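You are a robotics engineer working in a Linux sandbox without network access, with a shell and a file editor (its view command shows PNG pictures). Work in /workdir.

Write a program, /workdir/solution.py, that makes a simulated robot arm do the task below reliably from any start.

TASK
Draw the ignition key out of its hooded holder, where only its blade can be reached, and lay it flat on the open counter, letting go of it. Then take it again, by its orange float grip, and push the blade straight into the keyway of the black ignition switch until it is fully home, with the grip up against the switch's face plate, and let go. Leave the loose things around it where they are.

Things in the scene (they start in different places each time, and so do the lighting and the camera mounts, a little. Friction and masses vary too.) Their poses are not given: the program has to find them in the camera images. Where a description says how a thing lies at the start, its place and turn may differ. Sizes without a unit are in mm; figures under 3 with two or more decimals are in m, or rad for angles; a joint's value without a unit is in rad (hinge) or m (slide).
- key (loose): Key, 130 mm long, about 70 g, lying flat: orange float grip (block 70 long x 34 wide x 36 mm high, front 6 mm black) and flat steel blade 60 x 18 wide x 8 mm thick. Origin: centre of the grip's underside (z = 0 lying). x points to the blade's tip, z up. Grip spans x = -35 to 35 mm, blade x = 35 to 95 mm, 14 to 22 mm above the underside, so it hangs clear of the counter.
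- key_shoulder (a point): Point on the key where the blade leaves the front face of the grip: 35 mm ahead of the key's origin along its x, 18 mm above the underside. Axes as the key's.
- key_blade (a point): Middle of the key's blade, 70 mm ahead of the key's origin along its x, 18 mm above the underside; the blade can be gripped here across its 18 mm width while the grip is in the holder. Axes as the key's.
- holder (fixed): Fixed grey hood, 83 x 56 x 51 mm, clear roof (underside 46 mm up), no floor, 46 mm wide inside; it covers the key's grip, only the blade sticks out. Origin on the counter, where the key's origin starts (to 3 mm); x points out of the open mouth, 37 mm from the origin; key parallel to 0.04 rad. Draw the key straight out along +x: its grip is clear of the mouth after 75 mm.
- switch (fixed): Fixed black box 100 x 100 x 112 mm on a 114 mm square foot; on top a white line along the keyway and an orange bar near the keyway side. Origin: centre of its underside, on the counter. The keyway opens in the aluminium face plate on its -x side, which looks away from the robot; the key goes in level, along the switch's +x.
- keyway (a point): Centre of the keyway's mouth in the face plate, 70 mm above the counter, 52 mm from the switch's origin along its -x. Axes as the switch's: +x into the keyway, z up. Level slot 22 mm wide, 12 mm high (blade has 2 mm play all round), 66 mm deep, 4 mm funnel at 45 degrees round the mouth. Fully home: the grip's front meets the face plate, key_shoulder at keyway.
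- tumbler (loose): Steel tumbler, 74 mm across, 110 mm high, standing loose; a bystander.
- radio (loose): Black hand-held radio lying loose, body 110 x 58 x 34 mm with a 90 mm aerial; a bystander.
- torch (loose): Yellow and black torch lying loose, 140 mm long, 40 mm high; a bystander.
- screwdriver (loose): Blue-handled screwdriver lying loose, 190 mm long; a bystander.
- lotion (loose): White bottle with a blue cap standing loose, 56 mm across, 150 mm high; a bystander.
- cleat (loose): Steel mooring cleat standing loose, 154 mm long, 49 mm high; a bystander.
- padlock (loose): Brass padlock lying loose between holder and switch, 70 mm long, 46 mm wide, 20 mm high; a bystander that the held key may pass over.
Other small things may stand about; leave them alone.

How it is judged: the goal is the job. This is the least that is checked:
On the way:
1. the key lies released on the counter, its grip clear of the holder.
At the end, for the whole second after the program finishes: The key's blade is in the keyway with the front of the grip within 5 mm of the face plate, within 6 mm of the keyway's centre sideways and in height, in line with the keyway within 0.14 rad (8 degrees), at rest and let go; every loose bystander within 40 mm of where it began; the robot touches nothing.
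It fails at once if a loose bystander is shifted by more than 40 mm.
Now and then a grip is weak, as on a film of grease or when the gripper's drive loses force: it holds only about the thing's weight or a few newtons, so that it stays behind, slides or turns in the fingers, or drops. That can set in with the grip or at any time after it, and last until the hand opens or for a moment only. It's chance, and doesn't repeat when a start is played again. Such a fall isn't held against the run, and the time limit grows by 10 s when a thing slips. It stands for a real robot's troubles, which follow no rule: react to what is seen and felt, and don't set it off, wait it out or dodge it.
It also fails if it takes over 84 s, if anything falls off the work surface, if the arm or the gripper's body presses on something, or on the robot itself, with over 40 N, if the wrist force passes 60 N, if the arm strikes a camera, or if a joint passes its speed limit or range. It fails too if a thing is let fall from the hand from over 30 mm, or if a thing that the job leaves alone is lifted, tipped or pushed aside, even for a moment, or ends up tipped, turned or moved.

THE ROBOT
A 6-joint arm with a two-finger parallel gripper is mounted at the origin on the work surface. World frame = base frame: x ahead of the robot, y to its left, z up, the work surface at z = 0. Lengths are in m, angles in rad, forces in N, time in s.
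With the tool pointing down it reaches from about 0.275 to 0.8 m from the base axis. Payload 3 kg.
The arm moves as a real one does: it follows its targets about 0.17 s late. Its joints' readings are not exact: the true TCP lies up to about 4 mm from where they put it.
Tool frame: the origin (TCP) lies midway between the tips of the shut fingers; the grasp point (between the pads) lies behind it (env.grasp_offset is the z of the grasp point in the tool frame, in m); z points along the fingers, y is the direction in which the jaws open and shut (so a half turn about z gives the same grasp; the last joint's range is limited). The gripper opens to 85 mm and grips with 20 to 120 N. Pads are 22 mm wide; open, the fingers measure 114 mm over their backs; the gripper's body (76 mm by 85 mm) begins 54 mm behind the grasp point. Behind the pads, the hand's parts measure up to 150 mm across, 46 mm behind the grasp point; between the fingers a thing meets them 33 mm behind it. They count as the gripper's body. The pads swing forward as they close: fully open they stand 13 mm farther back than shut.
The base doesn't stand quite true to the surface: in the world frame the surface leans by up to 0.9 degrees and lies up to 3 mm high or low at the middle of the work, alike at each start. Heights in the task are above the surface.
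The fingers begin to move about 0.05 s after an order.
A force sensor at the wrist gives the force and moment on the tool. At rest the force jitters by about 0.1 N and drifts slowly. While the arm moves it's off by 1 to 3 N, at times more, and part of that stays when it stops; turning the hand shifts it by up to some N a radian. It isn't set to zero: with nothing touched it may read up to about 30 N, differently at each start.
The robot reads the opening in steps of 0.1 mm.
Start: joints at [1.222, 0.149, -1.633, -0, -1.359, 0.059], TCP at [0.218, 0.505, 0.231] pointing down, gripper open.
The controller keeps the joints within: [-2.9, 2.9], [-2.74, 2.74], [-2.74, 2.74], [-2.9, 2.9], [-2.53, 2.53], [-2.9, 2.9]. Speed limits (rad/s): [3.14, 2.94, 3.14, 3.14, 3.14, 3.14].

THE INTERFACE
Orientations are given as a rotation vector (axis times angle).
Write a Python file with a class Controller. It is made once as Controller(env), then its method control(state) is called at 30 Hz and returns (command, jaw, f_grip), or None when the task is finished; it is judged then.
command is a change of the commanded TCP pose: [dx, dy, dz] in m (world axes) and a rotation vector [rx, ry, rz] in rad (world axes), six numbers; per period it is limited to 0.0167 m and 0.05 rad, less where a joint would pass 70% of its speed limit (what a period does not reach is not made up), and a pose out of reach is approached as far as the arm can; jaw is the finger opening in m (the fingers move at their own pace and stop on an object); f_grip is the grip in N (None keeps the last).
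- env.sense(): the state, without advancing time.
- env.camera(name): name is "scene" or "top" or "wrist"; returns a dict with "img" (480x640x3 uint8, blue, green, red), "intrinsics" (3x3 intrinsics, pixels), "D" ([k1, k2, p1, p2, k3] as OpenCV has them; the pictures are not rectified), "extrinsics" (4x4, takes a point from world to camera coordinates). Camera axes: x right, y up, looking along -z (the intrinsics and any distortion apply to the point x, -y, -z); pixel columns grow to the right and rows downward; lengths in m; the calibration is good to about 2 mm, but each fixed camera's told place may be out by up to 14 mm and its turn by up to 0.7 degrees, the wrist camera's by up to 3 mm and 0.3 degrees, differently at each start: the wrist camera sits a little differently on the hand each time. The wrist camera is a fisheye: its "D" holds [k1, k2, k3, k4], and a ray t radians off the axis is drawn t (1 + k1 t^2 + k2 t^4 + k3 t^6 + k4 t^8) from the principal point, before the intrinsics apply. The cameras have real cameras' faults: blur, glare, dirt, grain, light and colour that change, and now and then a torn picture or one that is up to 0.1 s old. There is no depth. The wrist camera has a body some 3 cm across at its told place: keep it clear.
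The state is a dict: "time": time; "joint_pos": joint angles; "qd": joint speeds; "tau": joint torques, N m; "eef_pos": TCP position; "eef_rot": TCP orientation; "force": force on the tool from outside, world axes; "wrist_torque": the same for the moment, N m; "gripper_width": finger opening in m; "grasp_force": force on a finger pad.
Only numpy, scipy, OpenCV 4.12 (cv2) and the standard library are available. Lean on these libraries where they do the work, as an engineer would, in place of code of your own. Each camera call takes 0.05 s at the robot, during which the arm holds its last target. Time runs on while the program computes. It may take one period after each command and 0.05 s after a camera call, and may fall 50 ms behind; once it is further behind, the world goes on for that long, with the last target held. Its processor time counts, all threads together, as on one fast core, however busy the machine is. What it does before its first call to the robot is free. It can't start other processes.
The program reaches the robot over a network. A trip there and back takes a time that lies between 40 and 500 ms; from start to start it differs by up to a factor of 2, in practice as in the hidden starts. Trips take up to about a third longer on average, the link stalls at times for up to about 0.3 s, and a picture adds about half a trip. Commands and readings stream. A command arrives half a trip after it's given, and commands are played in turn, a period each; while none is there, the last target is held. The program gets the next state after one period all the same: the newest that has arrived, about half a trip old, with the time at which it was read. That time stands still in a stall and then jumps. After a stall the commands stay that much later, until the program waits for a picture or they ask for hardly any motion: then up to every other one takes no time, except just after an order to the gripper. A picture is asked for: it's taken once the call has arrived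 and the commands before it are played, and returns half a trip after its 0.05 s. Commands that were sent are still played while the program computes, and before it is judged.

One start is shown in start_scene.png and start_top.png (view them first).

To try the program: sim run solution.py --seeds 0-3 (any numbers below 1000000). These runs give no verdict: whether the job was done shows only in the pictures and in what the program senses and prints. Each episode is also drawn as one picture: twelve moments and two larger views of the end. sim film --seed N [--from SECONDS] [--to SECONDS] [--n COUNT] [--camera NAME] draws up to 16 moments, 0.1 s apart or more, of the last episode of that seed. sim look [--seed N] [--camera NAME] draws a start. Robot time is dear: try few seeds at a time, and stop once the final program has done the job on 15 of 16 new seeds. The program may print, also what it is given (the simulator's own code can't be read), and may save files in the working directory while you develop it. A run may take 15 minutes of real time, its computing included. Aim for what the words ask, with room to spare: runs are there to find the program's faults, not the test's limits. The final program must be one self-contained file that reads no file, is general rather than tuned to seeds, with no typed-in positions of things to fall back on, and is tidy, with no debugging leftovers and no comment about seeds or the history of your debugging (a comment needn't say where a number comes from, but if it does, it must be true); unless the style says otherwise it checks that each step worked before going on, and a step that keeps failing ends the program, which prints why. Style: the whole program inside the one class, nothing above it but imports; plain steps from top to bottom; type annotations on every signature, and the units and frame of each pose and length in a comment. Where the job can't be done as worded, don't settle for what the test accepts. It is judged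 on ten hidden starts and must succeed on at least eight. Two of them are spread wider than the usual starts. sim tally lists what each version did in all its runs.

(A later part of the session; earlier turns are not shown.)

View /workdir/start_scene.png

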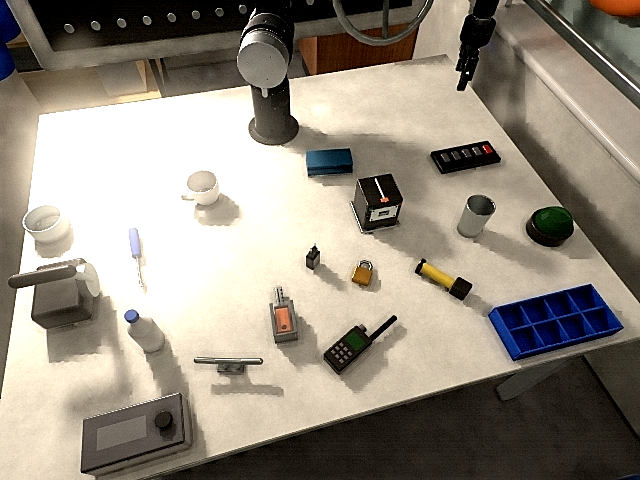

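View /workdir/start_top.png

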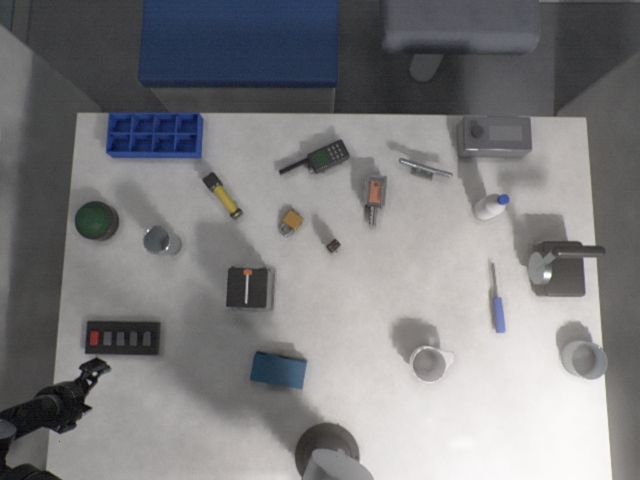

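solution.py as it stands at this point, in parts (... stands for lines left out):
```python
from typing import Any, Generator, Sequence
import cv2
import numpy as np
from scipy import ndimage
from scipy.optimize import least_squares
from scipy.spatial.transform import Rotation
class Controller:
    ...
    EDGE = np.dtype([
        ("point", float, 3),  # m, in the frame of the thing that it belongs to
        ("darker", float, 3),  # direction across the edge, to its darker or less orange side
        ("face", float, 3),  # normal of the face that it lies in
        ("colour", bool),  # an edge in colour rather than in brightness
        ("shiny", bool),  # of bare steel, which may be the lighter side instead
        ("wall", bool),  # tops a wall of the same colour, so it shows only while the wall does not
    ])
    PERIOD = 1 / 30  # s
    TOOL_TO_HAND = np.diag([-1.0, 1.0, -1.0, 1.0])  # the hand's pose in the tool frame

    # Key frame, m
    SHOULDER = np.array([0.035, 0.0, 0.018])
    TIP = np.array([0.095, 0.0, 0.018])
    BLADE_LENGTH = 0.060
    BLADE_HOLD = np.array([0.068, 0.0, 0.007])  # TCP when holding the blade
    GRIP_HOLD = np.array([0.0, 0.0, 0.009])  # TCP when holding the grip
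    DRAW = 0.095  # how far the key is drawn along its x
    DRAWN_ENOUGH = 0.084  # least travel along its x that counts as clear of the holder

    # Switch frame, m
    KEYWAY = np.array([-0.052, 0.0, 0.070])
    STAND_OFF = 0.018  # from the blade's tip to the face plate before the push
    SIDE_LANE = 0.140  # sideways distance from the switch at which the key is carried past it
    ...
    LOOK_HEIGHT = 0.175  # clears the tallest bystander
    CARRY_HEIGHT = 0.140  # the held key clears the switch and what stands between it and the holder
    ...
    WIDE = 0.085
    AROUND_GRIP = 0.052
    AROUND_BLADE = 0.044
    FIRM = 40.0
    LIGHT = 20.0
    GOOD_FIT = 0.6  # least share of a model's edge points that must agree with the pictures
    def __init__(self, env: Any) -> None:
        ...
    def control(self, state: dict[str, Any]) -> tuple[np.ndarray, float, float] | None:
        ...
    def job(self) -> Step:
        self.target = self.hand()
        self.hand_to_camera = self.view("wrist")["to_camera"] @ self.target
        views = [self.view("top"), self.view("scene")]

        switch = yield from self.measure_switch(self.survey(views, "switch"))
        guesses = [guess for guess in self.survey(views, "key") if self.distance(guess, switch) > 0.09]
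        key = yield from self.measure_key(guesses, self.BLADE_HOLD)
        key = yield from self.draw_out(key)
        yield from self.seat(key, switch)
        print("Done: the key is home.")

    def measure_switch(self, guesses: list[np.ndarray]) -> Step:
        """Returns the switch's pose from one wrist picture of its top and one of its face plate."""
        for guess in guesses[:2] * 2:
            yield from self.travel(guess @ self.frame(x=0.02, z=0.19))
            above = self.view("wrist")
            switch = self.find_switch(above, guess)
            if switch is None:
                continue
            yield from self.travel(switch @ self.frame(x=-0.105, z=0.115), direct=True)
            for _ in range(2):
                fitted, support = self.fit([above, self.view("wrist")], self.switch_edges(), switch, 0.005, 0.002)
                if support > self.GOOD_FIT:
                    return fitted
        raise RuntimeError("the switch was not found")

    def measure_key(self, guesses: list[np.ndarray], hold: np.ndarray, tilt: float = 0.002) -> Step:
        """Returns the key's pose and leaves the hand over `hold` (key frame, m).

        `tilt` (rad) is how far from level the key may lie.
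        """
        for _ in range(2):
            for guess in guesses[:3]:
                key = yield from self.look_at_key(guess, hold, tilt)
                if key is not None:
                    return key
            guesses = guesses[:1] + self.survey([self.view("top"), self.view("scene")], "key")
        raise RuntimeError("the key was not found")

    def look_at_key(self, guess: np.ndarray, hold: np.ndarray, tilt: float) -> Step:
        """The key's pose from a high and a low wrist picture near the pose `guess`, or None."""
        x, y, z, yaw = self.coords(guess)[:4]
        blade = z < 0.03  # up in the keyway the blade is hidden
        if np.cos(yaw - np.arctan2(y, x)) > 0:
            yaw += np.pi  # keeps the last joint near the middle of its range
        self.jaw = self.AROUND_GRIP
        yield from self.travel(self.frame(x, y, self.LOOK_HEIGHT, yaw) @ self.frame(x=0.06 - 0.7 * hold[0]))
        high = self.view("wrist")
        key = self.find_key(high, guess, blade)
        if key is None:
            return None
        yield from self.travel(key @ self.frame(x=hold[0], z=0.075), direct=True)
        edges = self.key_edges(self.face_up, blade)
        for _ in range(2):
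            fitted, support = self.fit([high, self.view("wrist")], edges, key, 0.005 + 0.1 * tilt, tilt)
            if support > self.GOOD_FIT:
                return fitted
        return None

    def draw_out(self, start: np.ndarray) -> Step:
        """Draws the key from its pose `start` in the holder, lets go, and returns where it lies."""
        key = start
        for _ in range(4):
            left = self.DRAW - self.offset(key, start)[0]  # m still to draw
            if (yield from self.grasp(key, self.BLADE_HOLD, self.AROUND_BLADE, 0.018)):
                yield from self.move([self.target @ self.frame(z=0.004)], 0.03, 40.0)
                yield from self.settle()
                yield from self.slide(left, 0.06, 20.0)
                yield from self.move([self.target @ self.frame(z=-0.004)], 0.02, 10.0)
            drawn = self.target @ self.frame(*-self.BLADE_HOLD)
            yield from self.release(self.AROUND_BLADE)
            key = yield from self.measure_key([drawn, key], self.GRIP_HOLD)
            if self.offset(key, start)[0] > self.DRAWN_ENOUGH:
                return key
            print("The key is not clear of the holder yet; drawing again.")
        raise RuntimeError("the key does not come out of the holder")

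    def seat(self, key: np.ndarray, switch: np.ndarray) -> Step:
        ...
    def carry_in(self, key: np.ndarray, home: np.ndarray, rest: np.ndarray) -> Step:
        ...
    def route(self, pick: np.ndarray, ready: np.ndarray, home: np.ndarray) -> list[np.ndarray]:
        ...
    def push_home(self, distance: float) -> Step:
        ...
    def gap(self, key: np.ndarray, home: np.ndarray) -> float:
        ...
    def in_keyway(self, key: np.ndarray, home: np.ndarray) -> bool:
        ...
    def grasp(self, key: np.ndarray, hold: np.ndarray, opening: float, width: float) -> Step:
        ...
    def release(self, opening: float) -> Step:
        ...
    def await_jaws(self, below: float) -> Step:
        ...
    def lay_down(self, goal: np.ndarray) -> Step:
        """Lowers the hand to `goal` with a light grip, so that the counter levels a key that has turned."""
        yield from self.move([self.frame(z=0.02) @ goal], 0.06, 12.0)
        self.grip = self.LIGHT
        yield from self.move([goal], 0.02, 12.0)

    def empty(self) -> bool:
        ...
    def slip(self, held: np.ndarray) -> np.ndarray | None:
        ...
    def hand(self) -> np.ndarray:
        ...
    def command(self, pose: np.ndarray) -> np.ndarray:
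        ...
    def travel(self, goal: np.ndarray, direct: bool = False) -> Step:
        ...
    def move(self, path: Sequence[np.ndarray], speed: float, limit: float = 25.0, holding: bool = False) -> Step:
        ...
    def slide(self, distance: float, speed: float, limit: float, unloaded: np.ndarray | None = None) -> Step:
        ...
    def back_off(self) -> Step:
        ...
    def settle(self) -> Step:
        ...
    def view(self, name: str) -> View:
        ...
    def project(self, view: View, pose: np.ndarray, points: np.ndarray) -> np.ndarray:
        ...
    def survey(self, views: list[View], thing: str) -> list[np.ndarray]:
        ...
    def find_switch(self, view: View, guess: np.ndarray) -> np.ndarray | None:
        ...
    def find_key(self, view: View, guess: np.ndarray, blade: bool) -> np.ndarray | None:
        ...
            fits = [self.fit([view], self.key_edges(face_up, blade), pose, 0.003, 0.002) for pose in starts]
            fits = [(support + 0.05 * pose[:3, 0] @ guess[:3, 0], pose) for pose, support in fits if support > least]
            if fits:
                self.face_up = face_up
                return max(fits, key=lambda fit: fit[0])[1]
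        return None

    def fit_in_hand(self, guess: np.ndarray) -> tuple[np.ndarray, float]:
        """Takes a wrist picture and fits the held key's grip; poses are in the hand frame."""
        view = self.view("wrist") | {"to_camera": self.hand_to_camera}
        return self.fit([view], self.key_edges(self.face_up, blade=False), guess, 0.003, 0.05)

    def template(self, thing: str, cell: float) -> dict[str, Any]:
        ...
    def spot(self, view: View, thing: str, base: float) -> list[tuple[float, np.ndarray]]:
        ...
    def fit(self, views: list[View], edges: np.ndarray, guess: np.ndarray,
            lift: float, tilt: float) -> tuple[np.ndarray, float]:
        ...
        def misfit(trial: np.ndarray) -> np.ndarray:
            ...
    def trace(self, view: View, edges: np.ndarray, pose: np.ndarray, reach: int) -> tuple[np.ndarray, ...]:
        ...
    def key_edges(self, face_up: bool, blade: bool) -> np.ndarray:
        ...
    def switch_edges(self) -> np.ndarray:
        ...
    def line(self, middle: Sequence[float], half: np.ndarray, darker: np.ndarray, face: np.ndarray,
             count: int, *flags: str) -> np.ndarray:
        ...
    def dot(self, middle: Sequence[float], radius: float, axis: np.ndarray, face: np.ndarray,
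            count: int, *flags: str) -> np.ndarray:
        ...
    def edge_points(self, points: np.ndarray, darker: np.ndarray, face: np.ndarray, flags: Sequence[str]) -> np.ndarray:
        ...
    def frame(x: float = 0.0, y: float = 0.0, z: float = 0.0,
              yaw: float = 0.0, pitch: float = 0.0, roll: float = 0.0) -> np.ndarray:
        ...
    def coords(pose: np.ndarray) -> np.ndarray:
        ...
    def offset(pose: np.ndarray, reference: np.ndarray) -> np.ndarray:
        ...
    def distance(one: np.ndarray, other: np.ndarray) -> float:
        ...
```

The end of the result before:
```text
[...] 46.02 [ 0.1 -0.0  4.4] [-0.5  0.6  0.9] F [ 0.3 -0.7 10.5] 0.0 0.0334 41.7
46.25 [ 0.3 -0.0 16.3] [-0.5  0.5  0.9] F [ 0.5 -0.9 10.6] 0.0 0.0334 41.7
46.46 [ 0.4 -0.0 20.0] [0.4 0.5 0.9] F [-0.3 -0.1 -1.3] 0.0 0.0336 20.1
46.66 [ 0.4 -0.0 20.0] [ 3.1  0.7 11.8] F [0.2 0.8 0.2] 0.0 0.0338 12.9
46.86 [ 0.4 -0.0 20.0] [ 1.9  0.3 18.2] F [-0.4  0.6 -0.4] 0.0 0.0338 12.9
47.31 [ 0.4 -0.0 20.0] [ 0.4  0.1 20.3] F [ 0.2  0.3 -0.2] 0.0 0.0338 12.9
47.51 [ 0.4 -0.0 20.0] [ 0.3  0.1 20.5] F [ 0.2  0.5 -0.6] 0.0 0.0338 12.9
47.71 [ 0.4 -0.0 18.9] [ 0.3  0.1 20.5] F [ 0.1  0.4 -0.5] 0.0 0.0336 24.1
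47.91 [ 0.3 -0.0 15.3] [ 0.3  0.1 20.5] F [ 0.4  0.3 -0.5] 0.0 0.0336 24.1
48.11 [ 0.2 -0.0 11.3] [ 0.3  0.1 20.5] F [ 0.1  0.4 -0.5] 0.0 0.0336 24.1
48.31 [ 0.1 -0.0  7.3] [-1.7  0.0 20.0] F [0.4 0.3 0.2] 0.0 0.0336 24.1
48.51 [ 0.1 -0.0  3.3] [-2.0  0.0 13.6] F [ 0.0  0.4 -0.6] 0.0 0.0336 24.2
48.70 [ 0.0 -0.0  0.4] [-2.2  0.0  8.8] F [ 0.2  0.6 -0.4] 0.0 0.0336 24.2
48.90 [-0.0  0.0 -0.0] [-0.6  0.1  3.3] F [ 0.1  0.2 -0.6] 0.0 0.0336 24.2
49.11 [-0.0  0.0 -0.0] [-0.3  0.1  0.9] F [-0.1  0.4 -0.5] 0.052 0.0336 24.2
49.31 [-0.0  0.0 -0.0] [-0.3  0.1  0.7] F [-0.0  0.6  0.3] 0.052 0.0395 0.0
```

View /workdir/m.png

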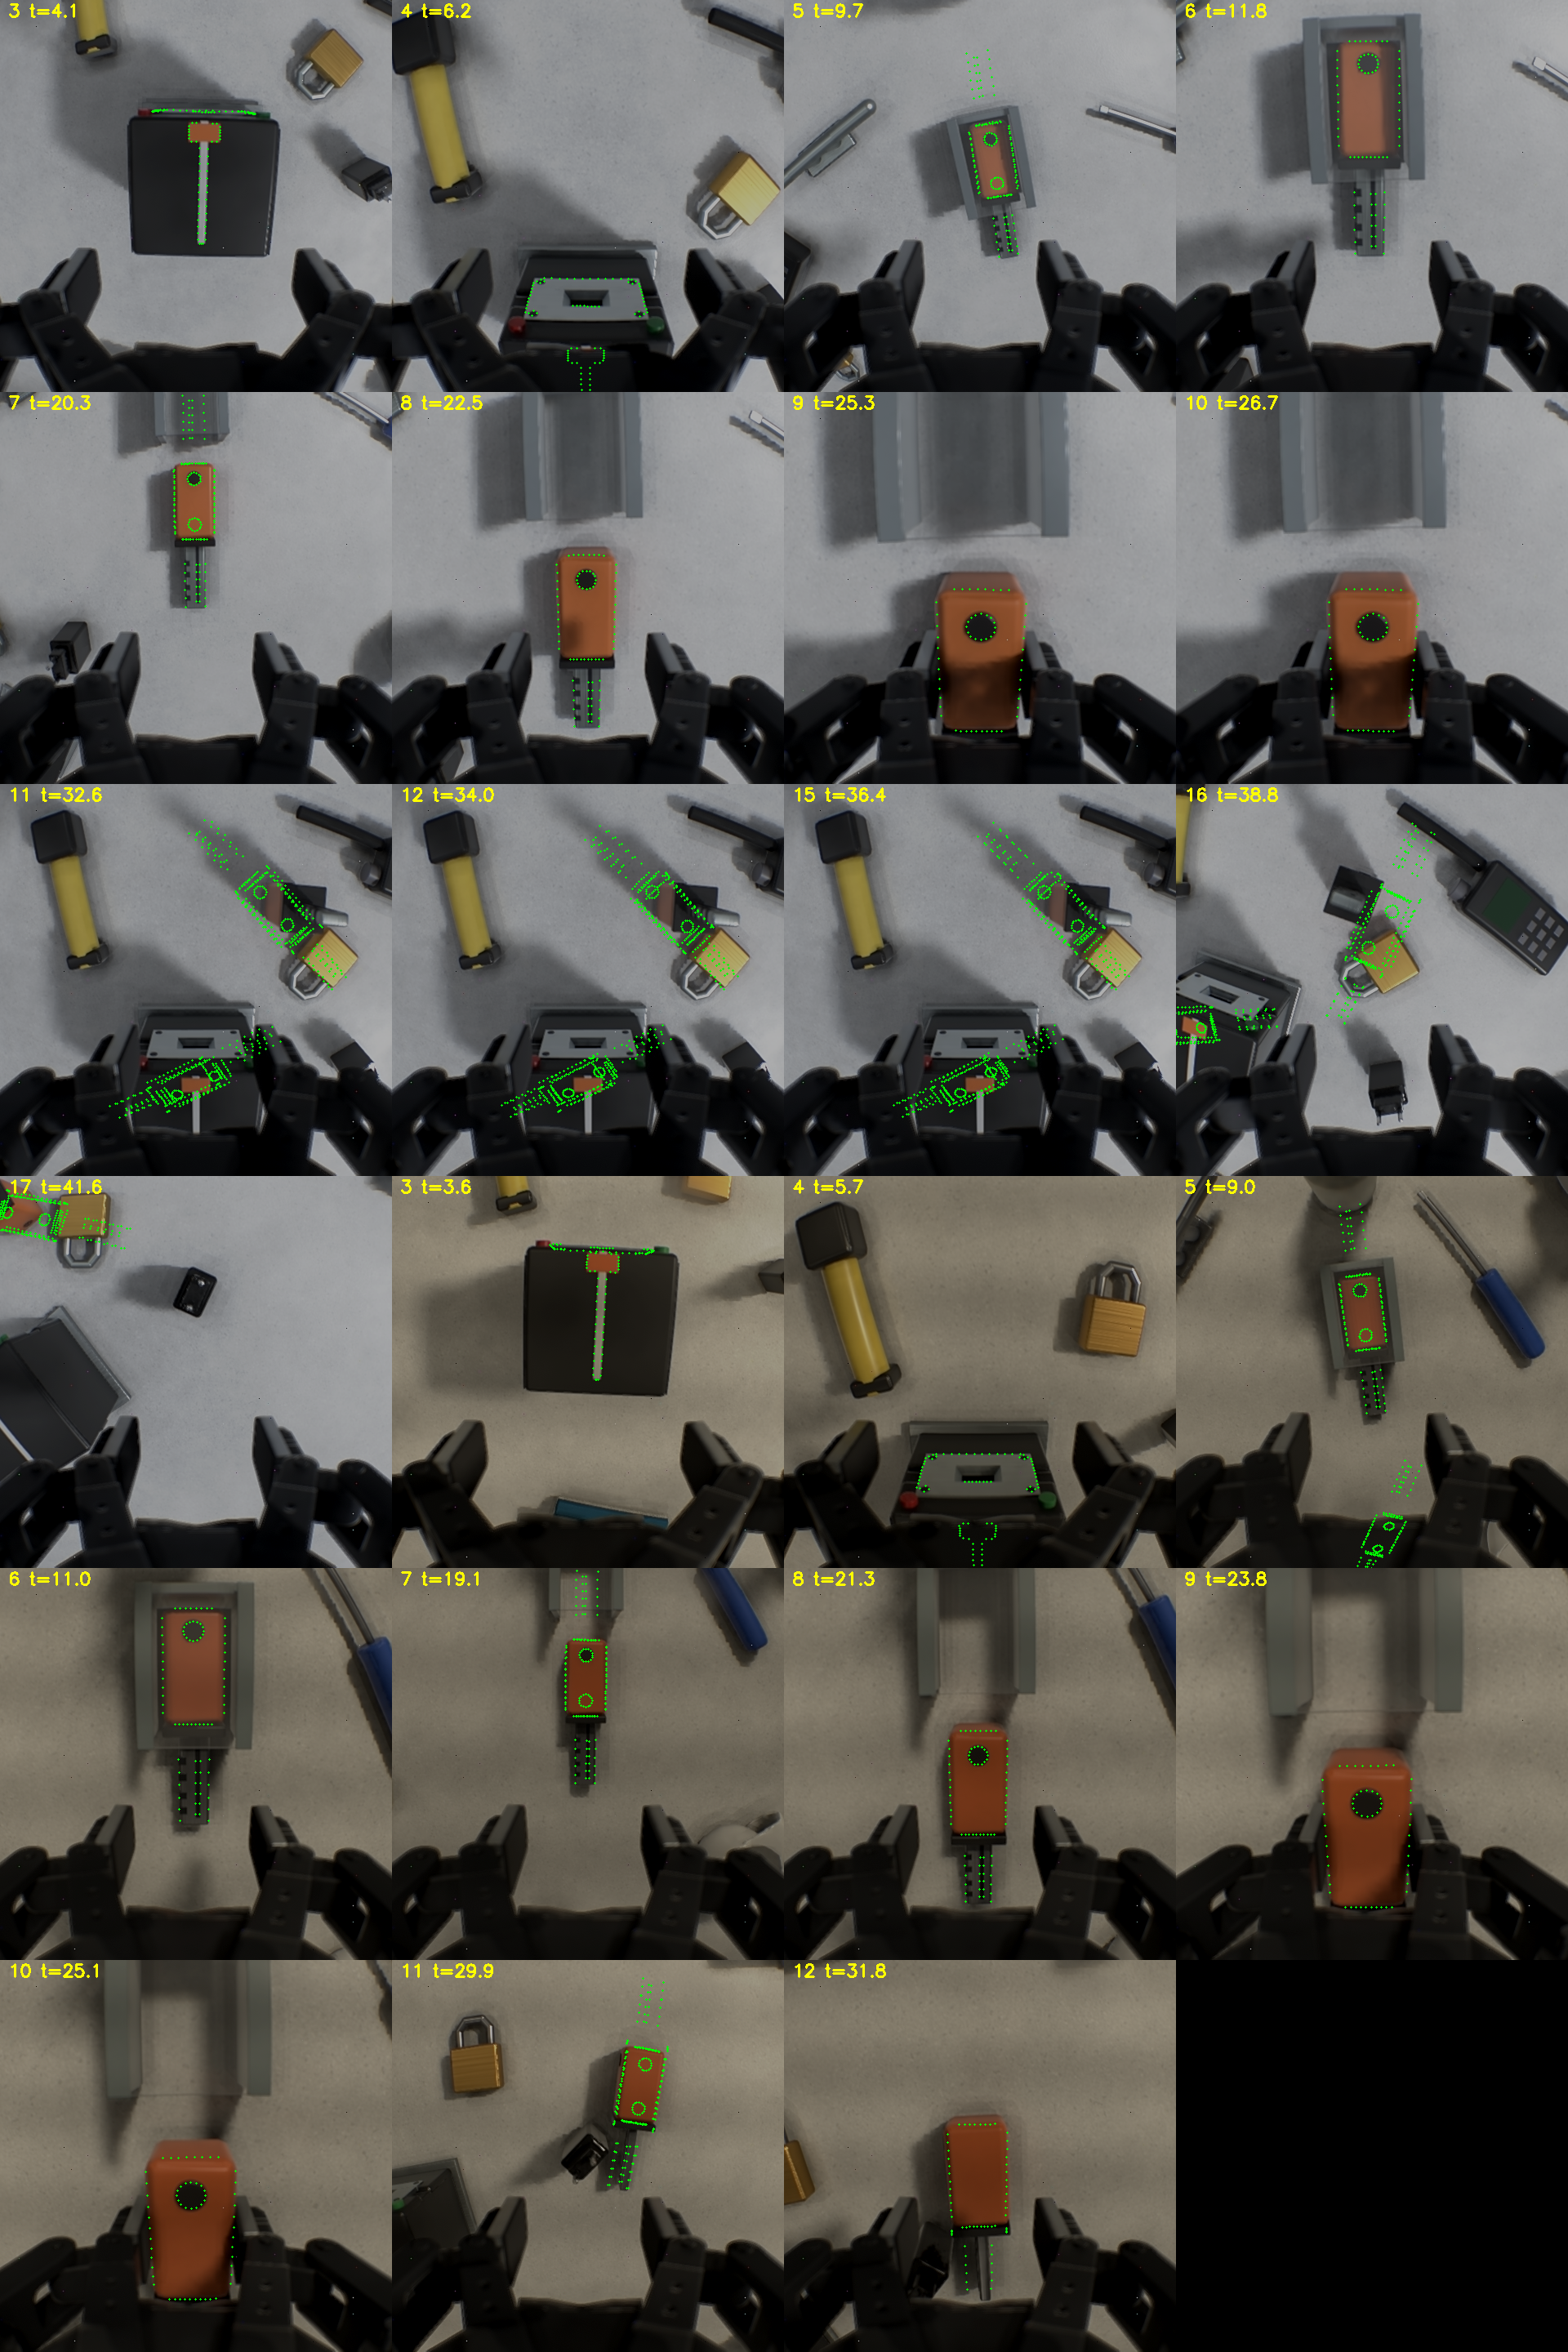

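```bash
cd /workdir; python3 - <<'E'
import pickle,glob,numpy as np
out=[]
for f in sorted(glob.glob('d/r*.pk')):
    pics,log,fits=pickle.load(open(f,'rb'))
    w=np.array([l[0]['gripper_width'] for l in log]);j=np.array([l[2] for l in log]);z=np.array([l[0]['eef_pos'][2] for l in log]);q=np.array([abs(l[0]['qd']).max() for l in log])
    T=np.array([l[0]['wrist_torque'] for l in log]);F=np.array([l[0]['force'] for l in log])
    # blade hold, lifted, then released with the arm at rest
    b=np.nonzero((w[:-1]<.02)&(w[1:]>=.02)&(j[1:]>.03))[0]
    if not len(b):continue
    i=b[0];R=log[i][1][:3,:3].T
    k=np.nonzero((j==0)&(w<.02))[0];mid=k[int(len(k)*.55):int(len(k)*.7)]
    dT=R@(T[mid].mean(0)-T[i+3:i+8].mean(0));dF=R@(F[mid].mean(0)-F[i+3:i+8].mean(0))
    out.append(np.r_[dT[1],dF[0],dF[2]])
out=np.array(out);print(out.round(3));print(np.median(out,0))
E
```

```text
[[ 0.027 -0.403 -0.657]
 [-0.031 -0.097 -0.914]
 [-0.037  0.079 -1.119]
 [ 0.023 -0.483 -0.64 ]
 [-0.05  -0.341 -0.793]
 [-0.026 -0.096 -1.107]
 [ 0.013 -0.147 -0.366]
 [-0.067  0.203 -0.802]
 [-0.037 -0.13  -0.918]
 [-0.019 -0.211 -0.147]
 [-0.042 -0.221 -0.844]
 [ 0.014 -0.19  -0.478]
 [-0.039 -0.145 -0.974]
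 [-0.057  0.035 -1.041]
 [ 0.015 -0.105 -0.579]
 [ 0.01  -0.076 -0.393]
 [-0.06  -0.294 -1.004]
 [-0.047 -0.283 -1.323]
 [-0.058 -0.128 -1.231]
 [-0.042  0.177 -1.129]
 [-0.035 -0.195 -0.529]]
[-0.03685686 -0.14504113 -0.8441932 ]
```

```bash
cd /workdir; python3 - <<'E'
import pickle,glob,numpy as np
out=[]
for f in sorted(glob.glob('d/r*.pk')):
    pics,log,fits=pickle.load(open(f,'rb'))
    w=np.array([l[0]['gripper_width'] for l in log]);j=np.array([l[2] for l in log]);z=np.array([l[1][2,3] for l in log])
    T=np.array([l[0]['wrist_torque'] for l in log]);F=np.array([l[0]['force'] for l in log])
    c=np.nonzero((j[:-1]>.05)&(j[1:]==0))[0]
    if not len(c):continue
    i=c[0];R=log[i][1][:3,:3].T
    k=i+np.nonzero(abs(z[i:]-z[i]-.02)<1e-4)[0];k=k[k<i+90]
    if len(k)<8:continue
    dT=R@(T[k[-6:]].mean(0)-T[i:i+6].mean(0));dF=R@(F[k[-6:]].mean(0)-F[i:i+6].mean(0))
    out.append(np.r_[dT[1],dF[0],dF[2]])
out=np.array(out);print(out.round(3).T);print(np.median(out,0),out.mean(0),out.std(0)/len(out)**.5)
E
```

```text
[[ 2.100e-02  1.100e-02  1.600e-02  2.200e-02  1.000e-02  6.000e-03
  -7.000e-03 -0.000e+00  1.600e-02  1.200e-02  1.000e-02  1.000e-02
   1.300e-02  2.100e-02  2.000e-03  1.200e-02  1.200e-02  1.500e-02
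  -2.000e-03 -1.000e-03]
 [-1.760e-01  2.680e-01 -1.000e-02  3.600e-02  2.100e-01  6.100e-02
   3.160e-01  2.170e-01  9.800e-02  2.450e-01 -9.000e-02  6.800e-02
  -8.100e-02 -1.550e-01  2.140e-01 -1.340e-01  1.040e-01  1.550e-01
  -7.800e-02  1.400e-02]
 [-6.260e-01 -6.360e-01 -9.520e-01 -1.042e+00 -1.084e+00 -8.240e-01
  -5.510e-01 -8.410e-01 -8.980e-01 -7.940e-01 -4.030e-01 -8.250e-01
  -8.130e-01 -7.540e-01 -9.470e-01 -7.010e-01 -8.830e-01 -8.920e-01
  -9.630e-01 -6.850e-01]]
[ 0.01133543  0.06440697 -0.82465091] [ 0.009915    0.06403619 -0.80564021] [0.00175603 0.03294066 0.03672607]
```

```bash
cd /workdir; python3 - <<'E'
s=open('solution.py').read()
def rep(a,b,n=1):
    global s
    assert s.count(a)==n,(a,s.count(a))
    s=s.replace(a,b)
rep("np.array([0.0, 0.0, 0.009])  # TCP when holding the grip","np.array([0.008, 0.0, 0.009])  # TCP when holding the grip, near the centre of mass")
rep("@ goal], 0.06, 12.0)","@ goal], 0.06, 12.0, holding=True)")
rep("        yield from self.move([goal], 0.02, 12.0)","        yield from self.move([goal], 0.02, 12.0, holding=True)")
a=s.index("        for guess in guesses[:2] * 2:");b=s.index("    def measure_key(")
s=s[:a]+'''        for _ in range(2):
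            for guess in guesses[:2]:
                yield from self.travel(guess @ self.frame(x=0.02, z=0.19))
                above = self.view("wrist")
                switch = self.find_switch(above, guess)
                if switch is None:
                    continue
                yield from self.travel(switch @ self.frame(x=-0.105, z=0.115), direct=True)
                switch = self.refine(above, self.switch_edges(), switch, 0.002)
                if switch is not None:
                    return switch
            guesses = guesses[:1] + self.survey([self.view("top"), self.view("scene")], "switch")
        raise RuntimeError("the switch was not found")

'''+s[b:]
a=s.index("        edges = self.key_edges(self.face_up, blade)\n");b=s.index("    def draw_out(")
s=s[:a]+'''        return self.refine(high, self.key_edges(self.face_up, blade), key, tilt)

'''+s[b:]
rep('''    def fit_in_hand(''','''    def refine(self, earlier: View, edges: np.ndarray, guess: np.ndarray, tilt: float) -> np.ndarray | None:
        """The pose near `guess`, tilted by about `tilt` (rad) at most, that fits an `earlier` wrist view and a new one."""
        for _ in range(2):
            pose, support = self.fit([earlier, self.view("wrist")], edges, guess, 0.005 + 0.1 * tilt, tilt)
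            if support > self.GOOD_FIT:
                return pose
        return None

    def fit_in_hand(''')
rep('''        yield from self.seat(key, switch)
        print("Done: the key is home.")''','''        yield from self.seat(key, switch)''')
rep('''< 0.0025:
                return
''','''< 0.0025:
                print(f"The key is home, {1000 * abs(self.gap(key, home)):.1f} mm from the face plate as measured.")
                return
''')
open('solution.py','w').write(s)
E
cat solution.py; awk 'length>120{print FILENAME": "FNR}' solution.py
```

```text
from typing import Any, Generator, Sequence

import cv2
import numpy as np
from scipy import ndimage
from scipy.optimize import least_squares
from scipy.spatial.transform import Rotation


class Controller:
    """Draws the key from its holder, lays it down, takes it by the grip and pushes it into the switch.

    Lengths are in m, angles in rad, forces in N and times in s. A pose is a 4x4 matrix in the world
    frame unless its comment names another. The key and switch frames are those of the task. The hand
    frame sits at the TCP with z up the fingers, y along the jaws and x away from the wrist camera,
    so that it is parallel to the frame of a key that it holds.

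    A step is a generator that yields one command a period; a step that keeps failing raises
    RuntimeError, which ends the program.
    """

    Step = Generator[np.ndarray, None, Any]
    View = dict[str, Any]
    EDGE = np.dtype([
        ("point", float, 3),  # m, in the frame of the thing that it belongs to
        ("darker", float, 3),  # direction across the edge, to its darker or less orange side
        ("face", float, 3),  # normal of the face that it lies in
        ("colour", bool),  # an edge in colour rather than in brightness
        ("shiny", bool),  # of bare steel, which may be the lighter side instead
        ("wall", bool),  # tops a wall of the same colour, so it shows only while the wall does not
    ])

    PERIOD = 1 / 30  # s
    TOOL_TO_HAND = np.diag([-1.0, 1.0, -1.0, 1.0])  # the hand's pose in the tool frame

    # Key frame, m
    SHOULDER = np.array([0.035, 0.0, 0.018])
    TIP = np.array([0.095, 0.0, 0.018])
    BLADE_LENGTH = 0.060
    BLADE_HOLD = np.array([0.068, 0.0, 0.007])  # TCP when holding the blade
    GRIP_HOLD = np.array([0.008, 0.0, 0.009])  # TCP when holding the grip, near the centre of mass
    DRAW = 0.095  # how far the key is drawn along its x
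    DRAWN_ENOUGH = 0.084  # least travel along its x that counts as clear of the holder

    # Switch frame, m
    KEYWAY = np.array([-0.052, 0.0, 0.070])
    STAND_OFF = 0.018  # from the blade's tip to the face plate before the push
    SIDE_LANE = 0.140  # sideways distance from the switch at which the key is carried past it

    # TCP heights above the counter, m
    LOOK_HEIGHT = 0.175  # clears the tallest bystander
    CARRY_HEIGHT = 0.140  # the held key clears the switch and what stands between it and the holder

    # Jaw openings in m, grips in N
    WIDE = 0.085
    AROUND_GRIP = 0.052
    AROUND_BLADE = 0.044
    FIRM = 40.0
    LIGHT = 20.0

    GOOD_FIT = 0.6  # least share of a model's edge points that must agree with the pictures

    def __init__(self, env: Any) -> None:
        self.env = env
        self.state: dict[str, Any] = {}
        self.target = np.eye(4)  # commanded hand pose
        self.jaw = self.WIDE
        self.grip = self.FIRM
        self.hand_to_camera = np.eye(4)  # takes a point from the hand frame to the wrist camera's
        self.held_width = 0.0  # m, jaw opening on the part last grasped
        self.face_up = True  # whether the key lies with its marked face up
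        self.steps = self.job()

    def control(self, state: dict[str, Any]) -> tuple[np.ndarray, float, float] | None:
        self.state = state
        try:
            return next(self.steps), self.jaw, self.grip
        except StopIteration:
            return None
        except RuntimeError as reason:
            print(f"Stopped: {reason}")
            return None

    # ------------------------------------------------------------------ the job

    def job(self) -> Step:
        self.target = self.hand()
        self.hand_to_camera = self.view("wrist")["to_camera"] @ self.target
        views = [self.view("top"), self.view("scene")]

        switch = yield from self.measure_switch(self.survey(views, "switch"))
        guesses = [guess for guess in self.survey(views, "key") if self.distance(guess, switch) > 0.09]
        key = yield from self.measure_key(guesses, self.BLADE_HOLD)
        key = yield from self.draw_out(key)
        yield from self.seat(key, switch)

    def measure_switch(self, guesses: list[np.ndarray]) -> Step:
        """Returns the switch's pose from one wrist picture of its top and one of its face plate."""
        for _ in range(2):
            for guess in guesses[:2]:
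                yield from self.travel(guess @ self.frame(x=0.02, z=0.19))
                above = self.view("wrist")
                switch = self.find_switch(above, guess)
                if switch is None:
                    continue
                yield from self.travel(switch @ self.frame(x=-0.105, z=0.115), direct=True)
                switch = self.refine(above, self.switch_edges(), switch, 0.002)
                if switch is not None:
                    return switch
            guesses = guesses[:1] + self.survey([self.view("top"), self.view("scene")], "switch")
        raise RuntimeError("the switch was not found")

    def measure_key(self, guesses: list[np.ndarray], hold: np.ndarray, tilt: float = 0.002) -> Step:
        """Returns the key's pose and leaves the hand over `hold` (key frame, m).

        `tilt` (rad) is how far from level the key may lie.
        """
        for _ in range(2):
            for guess in guesses[:3]:
                key = yield from self.look_at_key(guess, hold, tilt)
                if key is not None:
                    return key
            guesses = guesses[:1] + self.survey([self.view("top"), self.view("scene")], "key")
        raise RuntimeError("the key was not found")

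    def look_at_key(self, guess: np.ndarray, hold: np.ndarray, tilt: float) -> Step:
        """The key's pose from a high and a low wrist picture near the pose `guess`, or None."""
        x, y, z, yaw = self.coords(guess)[:4]
        blade = z < 0.03  # up in the keyway the blade is hidden
        if np.cos(yaw - np.arctan2(y, x)) > 0:
            yaw += np.pi  # keeps the last joint near the middle of its range
        self.jaw = self.AROUND_GRIP
        yield from self.travel(self.frame(x, y, self.LOOK_HEIGHT, yaw) @ self.frame(x=0.06 - 0.7 * hold[0]))
        high = self.view("wrist")
        key = self.find_key(high, guess, blade)
        if key is None:
            return None
        yield from self.travel(key @ self.frame(x=hold[0], z=0.075), direct=True)
        return self.refine(high, self.key_edges(self.face_up, blade), key, tilt)

    def draw_out(self, start: np.ndarray) -> Step:
        """Draws the key from its pose `start` in the holder, lets go, and returns where it lies."""
        key = start
        for _ in range(4):
            left = self.DRAW - self.offset(key, start)[0]  # m still to draw
            if (yield from self.grasp(key, self.BLADE_HOLD, self.AROUND_BLADE, 0.018)):
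                yield from self.move([self.target @ self.frame(z=0.004)], 0.03, 40.0)
                yield from self.settle()
                yield from self.slide(left, 0.06, 20.0)
                yield from self.move([self.target @ self.frame(z=-0.004)], 0.02, 10.0)
            drawn = self.target @ self.frame(*-self.BLADE_HOLD)
            yield from self.release(self.AROUND_BLADE)
            key = yield from self.measure_key([drawn, key], self.GRIP_HOLD)
            if self.offset(key, start)[0] > self.DRAWN_ENOUGH:
                return key
            print("The key is not clear of the holder yet; drawing again.")
        raise RuntimeError("the key does not come out of the holder")

    def seat(self, key: np.ndarray, switch: np.ndarray) -> Step:
        """Takes the key from the counter and puts it home, starting over from wherever a slip leaves it."""
        home = switch @ self.frame(*(self.KEYWAY - self.SHOULDER))  # the key's pose when home
        rest = key  # the key's pose on a patch of counter that is known to be free
        for _ in range(5):
            if not (yield from self.grasp(key, self.GRIP_HOLD, self.AROUND_GRIP, 0.034)):
                print("The grasp missed the grip.")
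            elif self.held_width > 0.0348 and self.state["grasp_force"] > 0.8 * self.grip:
                yield from self.release(self.AROUND_GRIP)
                yield from self.travel(self.frame(z=0.1) @ self.target, direct=True)
                raise RuntimeError("the key has fallen on its side, and its blade cannot be turned level")
            elif self.in_keyway(key, home):
                gap = self.gap(key, home)
                yield from self.move([home @ self.frame(x=-gap) @ self.frame(*self.GRIP_HOLD)], 0.02)  # level it
                yield from self.settle()
                yield from self.push_home(gap)
                key = home
            else:
                key = yield from self.carry_in(key, home, rest)
            yield from self.release(self.AROUND_GRIP)

            fallen = self.frame(*key[:2, 3], rest[2, 3], self.coords(key)[3])
            key = yield from self.measure_key([key, fallen], self.GRIP_HOLD, 0.05)
            if self.in_keyway(key, home) and self.gap(key, home) < 0.0025:
                print(f"The key is home, {1000 * abs(self.gap(key, home)):.1f} mm from the face plate as measured.")
                return
            print("The key is not home; taking it again.")
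        raise RuntimeError("the key could not be put home")

    def carry_in(self, key: np.ndarray, home: np.ndarray, rest: np.ndarray) -> Step:
        """Carries the grasped key to the keyway and pushes it in; returns the pose where it should now be."""
        pick = self.target
        grasped = np.linalg.inv(self.hand()) @ key  # the key's pose in the hand frame before the jaws closed
        held, _ = self.fit_in_hand(grasped)
        tip = self.TIP + (grasped[:3, 3] + held[:3, 3]) / 2  # the blade's tip in the hand frame
        tip[1] = held[1, 3]  # the jaws have centred the key
        yield from self.move([self.frame(z=0.02) @ pick], 0.08, 40.0)
        yield from self.settle()
        if self.slip(held) is None or self.state["grasp_force"] < 0.5 * self.grip:
            print("The grip did not hold as the key was lifted.")
            yield from self.lay_down(pick)
            return key

        reach = self.BLADE_LENGTH + self.STAND_OFF  # m from the start of the push to home
        aim = home @ self.frame(*self.TIP) @ self.frame(x=-reach)  # where the blade's tip starts the push
        ready = aim @ self.frame(*-tip)
        yield from self.move([*self.route(pick, ready, home), ready], 0.22, holding=True)
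        yield from self.settle()
        for rise in (0.0, 0.004, -0.004):
            slip = self.slip(held)
            if slip is None:
                break
            ready = aim @ self.frame(z=rise) @ self.frame(*-(tip + slip))
            yield from self.travel(ready, direct=True)
            if (yield from self.push_home(reach)):
                return home
            print("The blade did not go in.")
            yield from self.slide(self.offset(ready, self.target)[0], 0.04, 40.0)
            yield from self.settle()

        if not self.empty():
            print("Laying the key down for a fresh grasp.")
            back = self.route(rest, self.target, home)[::-1]
            yield from self.move([self.frame(z=0.02) @ pose for pose in back], 0.22, holding=True)
        if self.empty():
            print("The key was dropped.")
            x, y, _, yaw = self.coords(self.hand())[:4]
            return self.frame(x, y, rest[2, 3], yaw)
        yield from self.lay_down(rest @ self.frame(*self.GRIP_HOLD))
        return rest

    def route(self, pick: np.ndarray, ready: np.ndarray, home: np.ndarray) -> list[np.ndarray]:
        """Hand poses from above `pick` round the switch to above `ready`, given the key's `home` pose."""
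        along, across = self.offset(pick, home)[:2]  # m from home, switch axes
        corner = home @ self.frame(min(along, -0.07), np.clip(across, -self.SIDE_LANE, self.SIDE_LANE))
        height = home[2, 3] - (self.KEYWAY - self.SHOULDER)[2] + self.CARRY_HEIGHT
        return [self.frame(*pose[:2, 3], height, self.coords(pose)[3]) for pose in (pick, corner, ready)]

    def push_home(self, distance: float) -> Step:
        """Pushes the held key `distance` (m) forward to the face plate; False if it is stuck on the way."""
        start = self.target
        unloaded = self.state["force"]
        stages = [  # end (m from the start), speed (m/s), force that ends the push (N)
            (distance - self.BLADE_LENGTH + 0.016, 0.013, 14.0),  # through the funnel
            (distance - 0.005, 0.030, 14.0),  # along the slot
            (distance + 0.010, 0.006, 8.0),  # up to the face plate
        ]
        for end, speed, limit in stages:
            left = end - self.offset(self.target, start)[0]
            if left > 0 and not (yield from self.slide(left, speed, limit, unloaded)):
                break
        yield from self.settle()
        return self.empty() or self.offset(self.hand(), start)[0] > distance - 0.03

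    def gap(self, key: np.ndarray, home: np.ndarray) -> float:
        """Distance (m) from the face plate to the front of the grip."""
        shoulder = self.frame(*self.SHOULDER)
        return -float(self.offset(key @ shoulder, home @ shoulder)[0])

    def in_keyway(self, key: np.ndarray, home: np.ndarray) -> bool:
        x, y, z, yaw = self.coords(np.linalg.inv(home) @ key)[:4]
        return bool(x > -self.BLADE_LENGTH and abs(y) < 0.012 and abs(z) < 0.02 and abs(yaw) < 0.2)

    # ------------------------------------------------------------------ the gripper

    def grasp(self, key: np.ndarray, hold: np.ndarray, opening: float, width: float) -> Step:
        """Grips the key at `hold` (key frame, m); True if the jaws stop at the part's `width` (m)."""
        self.jaw, self.grip = opening, self.FIRM
        goal = key @ self.frame(*hold)
        if self.distance(goal, self.target) > 0.02:
            yield from self.travel(goal @ self.frame(z=0.065), direct=True)
        yield from self.move([goal @ self.frame(z=0.04), goal], 0.07, 10.0)
        yield from self.settle()
        if np.linalg.norm(self.hand()[:3, 3] - goal[:3, 3]) > 0.008:
            return False
        self.jaw = 0.0
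        yield from self.await_jaws(opening - 0.004)
        self.held_width = self.state["gripper_width"]
        return abs(self.held_width - width) < 0.004

    def release(self, opening: float) -> Step:
        """Opens the jaws to `opening` (m) with the hand at rest."""
        yield from self.settle()
        self.jaw = opening
        for _ in range(60):
            yield np.zeros(6)
            if self.state["gripper_width"] > opening - 0.003:
                return
        raise RuntimeError("the gripper does not open")

    def await_jaws(self, below: float) -> Step:
        """Waits until the closing jaws have stopped at less than `below` (m)."""
        history = []  # (s, m)
        for _ in range(75):
            yield np.zeros(6)
            now, width = self.state["time"], self.state["gripper_width"]
< truncated lines 295-433 >
...roject(self, view: View, pose: np.ndarray, points: np.ndarray) -> np.ndarray:
        """Pixels of `points` (m, in the frame of the thing at `pose`)."""
        matrix = view["to_camera"] @ pose
        rays = (points @ matrix[:3, :3].T + matrix[:3, 3]).reshape(-1, 1, 3)
        return view["lens"].projectPoints(rays, np.zeros(3), np.zeros(3), view["K"], view["D"])[0][:, 0]

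    def survey(self, views: list[View], thing: str) -> list[np.ndarray]:
        """Rough poses of `thing`, best first; a match that a second camera shares counts for more."""
        matches = [match for view in views for match in self.spot(view, thing, 0.0) if match[0] > 0.5]
        guesses: list[np.ndarray] = []
        backing = [score + sum(s - 0.5 for s, other in matches if self.distance(pose, other) < 0.05)
                   for score, pose in matches]
        for index in np.argsort(backing)[::-1]:
            if all(self.distance(matches[index][1], guess) > 0.05 for guess in guesses):
                guesses.append(matches[index][1])
        return guesses

    def find_switch(self, view: View, guess: np.ndarray) -> np.ndarray | None:
        """The switch's pose in a wrist view of its top, if it is near `guess`."""
        for score, start in sorted(self.spot(view, "switch", guess[2, 3]), key=lambda match: -match[0]):
            if score > 0.6 and self.distance(start, guess) < 0.1:
                pose, support = self.fit([view], self.switch_edges(), start, 0.003, 0.002)
                if support > self.GOOD_FIT:
                    return pose
        return None

    def find_key(self, view: View, guess: np.ndarray, blade: bool) -> np.ndarray | None:
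        """The key's pose in a wrist view, if it is near `guess` and at its height; notes which face is up."""
        starts = [pose for score, pose in self.spot(view, "key", guess[2, 3])
                  if score > 0.5 and self.distance(pose, guess) < 0.25]
        starts += [pose @ self.frame(x=-0.005, yaw=np.pi) for pose in starts]  # the grip is alike either way round
        for face_up, least in ((True, 0.72), (False, 0.72), (True, self.GOOD_FIT)):
            fits = [self.fit([view], self.key_edges(face_up, blade), pose, 0.003, 0.002) for pose in starts]
            fits = [(support + 0.05 * pose[:3, 0] @ guess[:3, 0], pose) for pose, support in fits if support > least]
            if fits:
                self.face_up = face_up
                return max(fits, key=lambda fit: fit[0])[1]
        return None

    def refine(self, earlier: View, edges: np.ndarray, guess: np.ndarray, tilt: float) -> np.ndarray | None:
        """The pose near `guess`, tilted by about `tilt` (rad) at most, that fits an `earlier` wrist view and a new one."""
        for _ in range(2):
            pose, support = self.fit([earlier, self.view("wrist")], edges, guess, 0.005 + 0.1 * tilt, tilt)
            if support > self.GOOD_FIT:
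                return pose
        return None

    def fit_in_hand(self, guess: np.ndarray) -> tuple[np.ndarray, float]:
        """Takes a wrist picture and fits the held key's grip; poses are in the hand frame."""
        view = self.view("wrist") | {"to_camera": self.hand_to_camera}
        return self.fit([view], self.key_edges(self.face_up, blade=False), guess, 0.003, 0.05)

    def template(self, thing: str, cell: float) -> dict[str, Any]:
        """How `thing` looks from above, on a grid of `cell` (m) in its own frame."""
        if thing == "key":
            x, y = np.meshgrid(np.arange(-0.06, 0.111, cell), np.arange(-0.03, 0.031, cell))
            orange = (abs(x + 0.003) < 0.031) & (abs(y) < 0.015) & (np.hypot(x + 0.021, y) > 0.006)
            blade = (x > 0) & (x < 0.095) & (abs(y) < 0.009)
            light = np.where((abs(x) < 0.035) & (abs(y) < 0.017), 0.15 + 0.55 * orange, 0.8 - 0.4 * blade)
            top, mark, blur, weight = 0.036, -0.002, 0.012, 0.25
        else:
            x, y = np.meshgrid(np.arange(-0.06, 0.061, cell), np.arange(-0.06, 0.061, cell))
            orange = (abs(x + 0.040) < 0.0065) & (abs(y) < 0.0105)
            line = (abs(x + 0.004) < 0.043) & (abs(y) < 0.0026)
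            light = np.where((abs(x) < 0.05) & (abs(y) < 0.05), np.maximum(0.6 * orange, line), 0.6)
            top, mark, blur, weight = 0.112, -0.040, 0.005, 0.6
        return {
            "maps": {name: (share, cv2.GaussianBlur(image.astype(np.float32), (0, 0), 1))
                     for name, share, image in (("orange", 1 - weight, orange), ("light", weight, light))},
            "corner": np.array([x[0, 0], y[0, 0]]),  # m, of the grid's first cell
            "top": top,  # m, height of the face that is matched
            "mark": np.array([mark, 0.0]),  # m, middle of the orange patch
            "blur": blur,  # m, about a third of that patch's width
        }

    def spot(self, view: View, thing: str, base: float) -> list[tuple[float, np.ndarray]]:
        """(score, pose) of `thing` standing at height `base` (m), for each of the most orange places."""
        cell, slack = 0.002, 4  # m, cells
        template = self.template(thing, cell)
        plane = np.array([[cell, 0, 0], [0, cell, -0.8], [0, 0, base + template["top"]], [0, 0, 1]])  # cell to world
        to_plane = np.linalg.inv((view["to_camera"] @ plane)[:3])
        maps = view["lens"].initUndistortRectifyMap(view["K"], view["D"], to_plane, np.eye(3), (480, 800), cv2.CV_32FC1)
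        flat = {name: cv2.remap(view[name], *maps, cv2.INTER_LINEAR) for name in template["maps"]}
        heat = cv2.GaussianBlur(flat["orange"], (0, 0), template["blur"] / cell)
        rows, columns = np.nonzero((heat == cv2.dilate(heat, np.ones((21, 21)))) & (heat > 0.004))

        matches = []
        for peak in np.argsort(-heat[rows, columns])[:5]:
            trials = []
            for yaw in np.arange(0, 2 * np.pi, np.pi / 30):
                turn = self.frame(yaw=yaw)[:2, :2]
                corner = [columns[peak], rows[peak]] + turn @ ((template["corner"] - template["mark"]) / cell - slack)
                scores = 0.0
                for name, (share, image) in template["maps"].items():
                    size = (image.shape[1] + 2 * slack, image.shape[0] + 2 * slack)
                    patch = cv2.warpAffine(flat[name], np.c_[turn, corner], size,
                                           flags=cv2.INTER_LINEAR | cv2.WARP_INVERSE_MAP)
                    scores = scores + share * cv2.matchTemplate(patch, image, cv2.TM_CCOEFF_NORMED)
                _, score, _, offset = cv2.minMaxLoc(scores)
                origin = plane @ [*(corner + turn @ (offset - template["corner"] / cell)), 1]
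                trials.append((score, origin[0], origin[1], yaw))
            score, x, y, yaw = max(trials)
            matches.append((score, self.frame(x, y, base, yaw)))
        return matches

    def fit(self, views: list[View], edges: np.ndarray, guess: np.ndarray,
            lift: float, tilt: float) -> tuple[np.ndarray, float]:
        """Refines the pose `guess` until a thing's `edges` lie on those in the wrist `views`.

        `lift` (m) and `tilt` (rad) say how wrong the guess may be in height and in pitch and roll.
        Returns the pose and the share of the edge points in sight that agree with it.
        """
        spread = np.array([0.005, 0.005, lift, 0.05, tilt, tilt])
        change = np.zeros(6)  # of the guess, in its own frame, in units of spread

        def misfit(trial: np.ndarray) -> np.ndarray:
            pose = guess @ self.frame(*(trial * spread))
            return np.concatenate([np.sum((self.project(view, pose, edges["point"]) - pixels) * normals, axis=1)
                                   for view, (pixels, normals, _, _) in zip(views, traces)])

        for reach in (10, 6, 4, 4):  # pixels
            traces = [self.trace(view, edges, guess @ self.frame(*(change * spread)), reach) for view in views]
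            found = np.concatenate([trace[3] for trace in traces])
            for _ in range(3):
                weights = found / np.hypot(1.5, 6 * misfit(change) / reach)
                change = least_squares(lambda trial: np.r_[weights * misfit(trial), trial], change, max_nfev=3).x
        in_sight = sum(trace[2].sum() for trace in traces)
        support = np.sum(found & (abs(misfit(change)) < 2.0)) / max(in_sight, 20)
        return guess @ self.frame(*(change * spread)), float(support)

    def trace(self, view: View, edges: np.ndarray, pose: np.ndarray, reach: int) -> tuple[np.ndarray, ...]:
        """Looks for each edge point within `reach` pixels of where `pose` puts it in a wrist view.

        Returns the pixels found, the edges' normals in the picture, which are in sight and which were found.
        """
        points = edges["point"]
        pixels = self.project(view, pose, points)
        along = self.project(view, pose, points + 0.001 * np.cross(edges["darker"], edges["face"])) - pixels
        normals = along[:, ::-1] * [1, -1] / np.linalg.norm(along, axis=1, keepdims=True)
        darker = self.project(view, pose, points + 0.001 * edges["darker"]) - pixels
        normals *= np.sign(np.sum(darker * normals, axis=1, keepdims=True))

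        offsets = np.arange(-reach, reach + 0.1, 0.25)
        grid = (pixels[:, None] + offsets[None, :, None] * normals[:, None]).astype(np.float32)
        warm, light = (cv2.remap(view[name], grid, None, cv2.INTER_CUBIC) for name in ("warm", "light"))
        profiles = np.where(edges["colour"][:, None], warm, light)
        fall = -4 * ndimage.gaussian_filter1d(profiles, 2.5, axis=1, order=1, mode="nearest")  # per pixel
        fall = np.where(edges["shiny"][:, None], abs(fall), fall)
        best, strength = fall.argmax(axis=1), fall.max(axis=1)

        to_eye = np.linalg.inv(view["to_camera"] @ pose)[:3, 3] - points
        to_eye /= np.linalg.norm(to_eye, axis=1, keepdims=True)
        shows = np.sum(to_eye * edges["face"], axis=1) > 0.3
        shows &= ~edges["wall"] | (np.sum(to_eye * edges["darker"], axis=1) < 0.03)
        column, row = (pixels - view["K"][:2, 2]).T  # from the picture's middle; the hand fills its lower part
        between_fingers = (abs(column) < min(1450 * view["opening"] + 5, 100)) & (row < 175)
        in_sight = shows & (abs(column) < 310) & (row > -235) & ((row < 48) | between_fingers)
        found = in_sight & (strength > max(0.012, 0.2 * np.percentile(strength, 75))) & (abs(offsets[best]) < reach - 0.6)
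        return pixels + offsets[best, None] * normals, normals, in_sight, found

    def key_edges(self, face_up: bool, blade: bool) -> np.ndarray:
        """The key from above, with or without its blade (key frame, m).

        A key on its back is the same shape, but lacks the dot on the grip and the groove in the blade.
        """
        x, y, z = np.eye(3)
        parts = [self.line([-0.0343, 0, 0.032], 0.010 * y, -x, z, 8, "colour", "wall"),
                 self.line([0.029, 0, 0.035], 0.010 * y, x, z, 10, "colour")]
        if face_up:
            parts.append(self.dot([-0.0212, 0, 0.0365], 0.0052, x, z, 16, "colour"))
        for side in (1, -1):
            parts.append(self.line([-0.003, side * 0.0166, 0.032], 0.026 * x, side * y, z, 12, "colour", "wall"))
            if blade and face_up:
                parts += [self.line([0.072, side * 0.009, 0.022], 0.020 * x, -side * y, z, 6),
                          self.line([0.070, 0.0024 + side * 0.0013, 0.022], 0.017 * x, -side * y, z, 6)]
            elif blade:
                parts += [self.line([0.072, side * 0.009, 0.022], 0.020 * x, -side * y, z, 6, "shiny"),
                          self.line([0.032, side * 0.017, 0.036], 0.0015 * x, -side * y, z, 4)]
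        return np.concatenate(parts)

    def switch_edges(self) -> np.ndarray:
        """The line and bar on top, and the face plate's outline, mouth and screws (switch frame, m)."""
        x, y, z = np.eye(3)
        parts = [self.line([0.038, 0, 0.1125], 0.001 * y, x, z, 3),
                 self.line([-0.052, 0, 0.045], 0.030 * y, -z, -x, 12),
                 self.line([-0.052, 0, 0.080], 0.008 * y, -z, -x, 8)]
        for side in (1, -1):
            parts += [self.line([0.003, side * 0.0026, 0.1125], 0.032 * x, side * y, z, 14),
                      self.line([-0.0396, side * 0.010, 0.113], 0.004 * x, side * y, z, 5),
                      self.line([-0.052, side * 0.037, 0.070], 0.018 * z, side * y, -x, 10)]
            for end in (1, -1):
                parts += [self.line([-0.0396 + end * 0.006, side * 0.0065, 0.113], 0.0015 * y, end * x, z, 2),
                          self.dot([-0.0525, side * 0.032, 0.070 + end * 0.0197], 0.0027, y, -x, 4)]
        return np.concatenate(parts)

    def line(self, middle: Sequence[float], half: np.ndarray, darker: np.ndarray, face: np.ndarray,
             count: int, *flags: str) -> np.ndarray:
        """Edge points from `middle - half` to `middle + half` (m)."""
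        return self.edge_points(middle + np.linspace(-half, half, count), darker, face, flags)

    def dot(self, middle: Sequence[float], radius: float, axis: np.ndarray, face: np.ndarray,
            count: int, *flags: str) -> np.ndarray:
        """Edge points round a dark dot of `radius` at `middle` (m); `axis` is any direction in its face."""
        outward = Rotation.from_rotvec(np.outer(np.arange(count) * 2 * np.pi / count, face)).apply(axis)
        return self.edge_points(middle + radius * outward, -outward, face, flags)

    def edge_points(self, points: np.ndarray, darker: np.ndarray, face: np.ndarray, flags: Sequence[str]) -> np.ndarray:
        """Packs `points` (m) into an EDGE array with the named `flags` set."""
        edges = np.zeros(len(points), self.EDGE)
        edges["point"], edges["darker"], edges["face"] = points, darker, face
        for flag in flags:
            edges[flag] = True
        return edges

    # ------------------------------------------------------------------ poses

    @staticmethod
    def frame(x: float = 0.0, y: float = 0.0, z: float = 0.0,
              yaw: float = 0.0, pitch: float = 0.0, roll: float = 0.0) -> np.ndarray:
        """The pose at x, y, z (m), turned about its z, then y, then x (rad)."""
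        pose = np.eye(4)
        pose[:3, :3] = Rotation.from_euler("ZYX", [yaw, pitch, roll]).as_matrix()
        pose[:3, 3] = x, y, z
        return pose

    @staticmethod
    def coords(pose: np.ndarray) -> np.ndarray:
        """The inverse of `frame`."""
        return np.r_[pose[:3, 3], Rotation.from_matrix(pose[:3, :3]).as_euler("ZYX")]

    @staticmethod
    def offset(pose: np.ndarray, reference: np.ndarray) -> np.ndarray:
        """Position (m) of `pose` in the frame of `reference`."""
        return (np.linalg.inv(reference) @ pose)[:3, 3]

    @staticmethod
    def distance(one: np.ndarray, other: np.ndarray) -> float:
        """Level distance (m) between two poses."""
        return float(np.linalg.norm(one[:2, 3] - other[:2, 3]))
solution.py: 473
solution.py: 590
```

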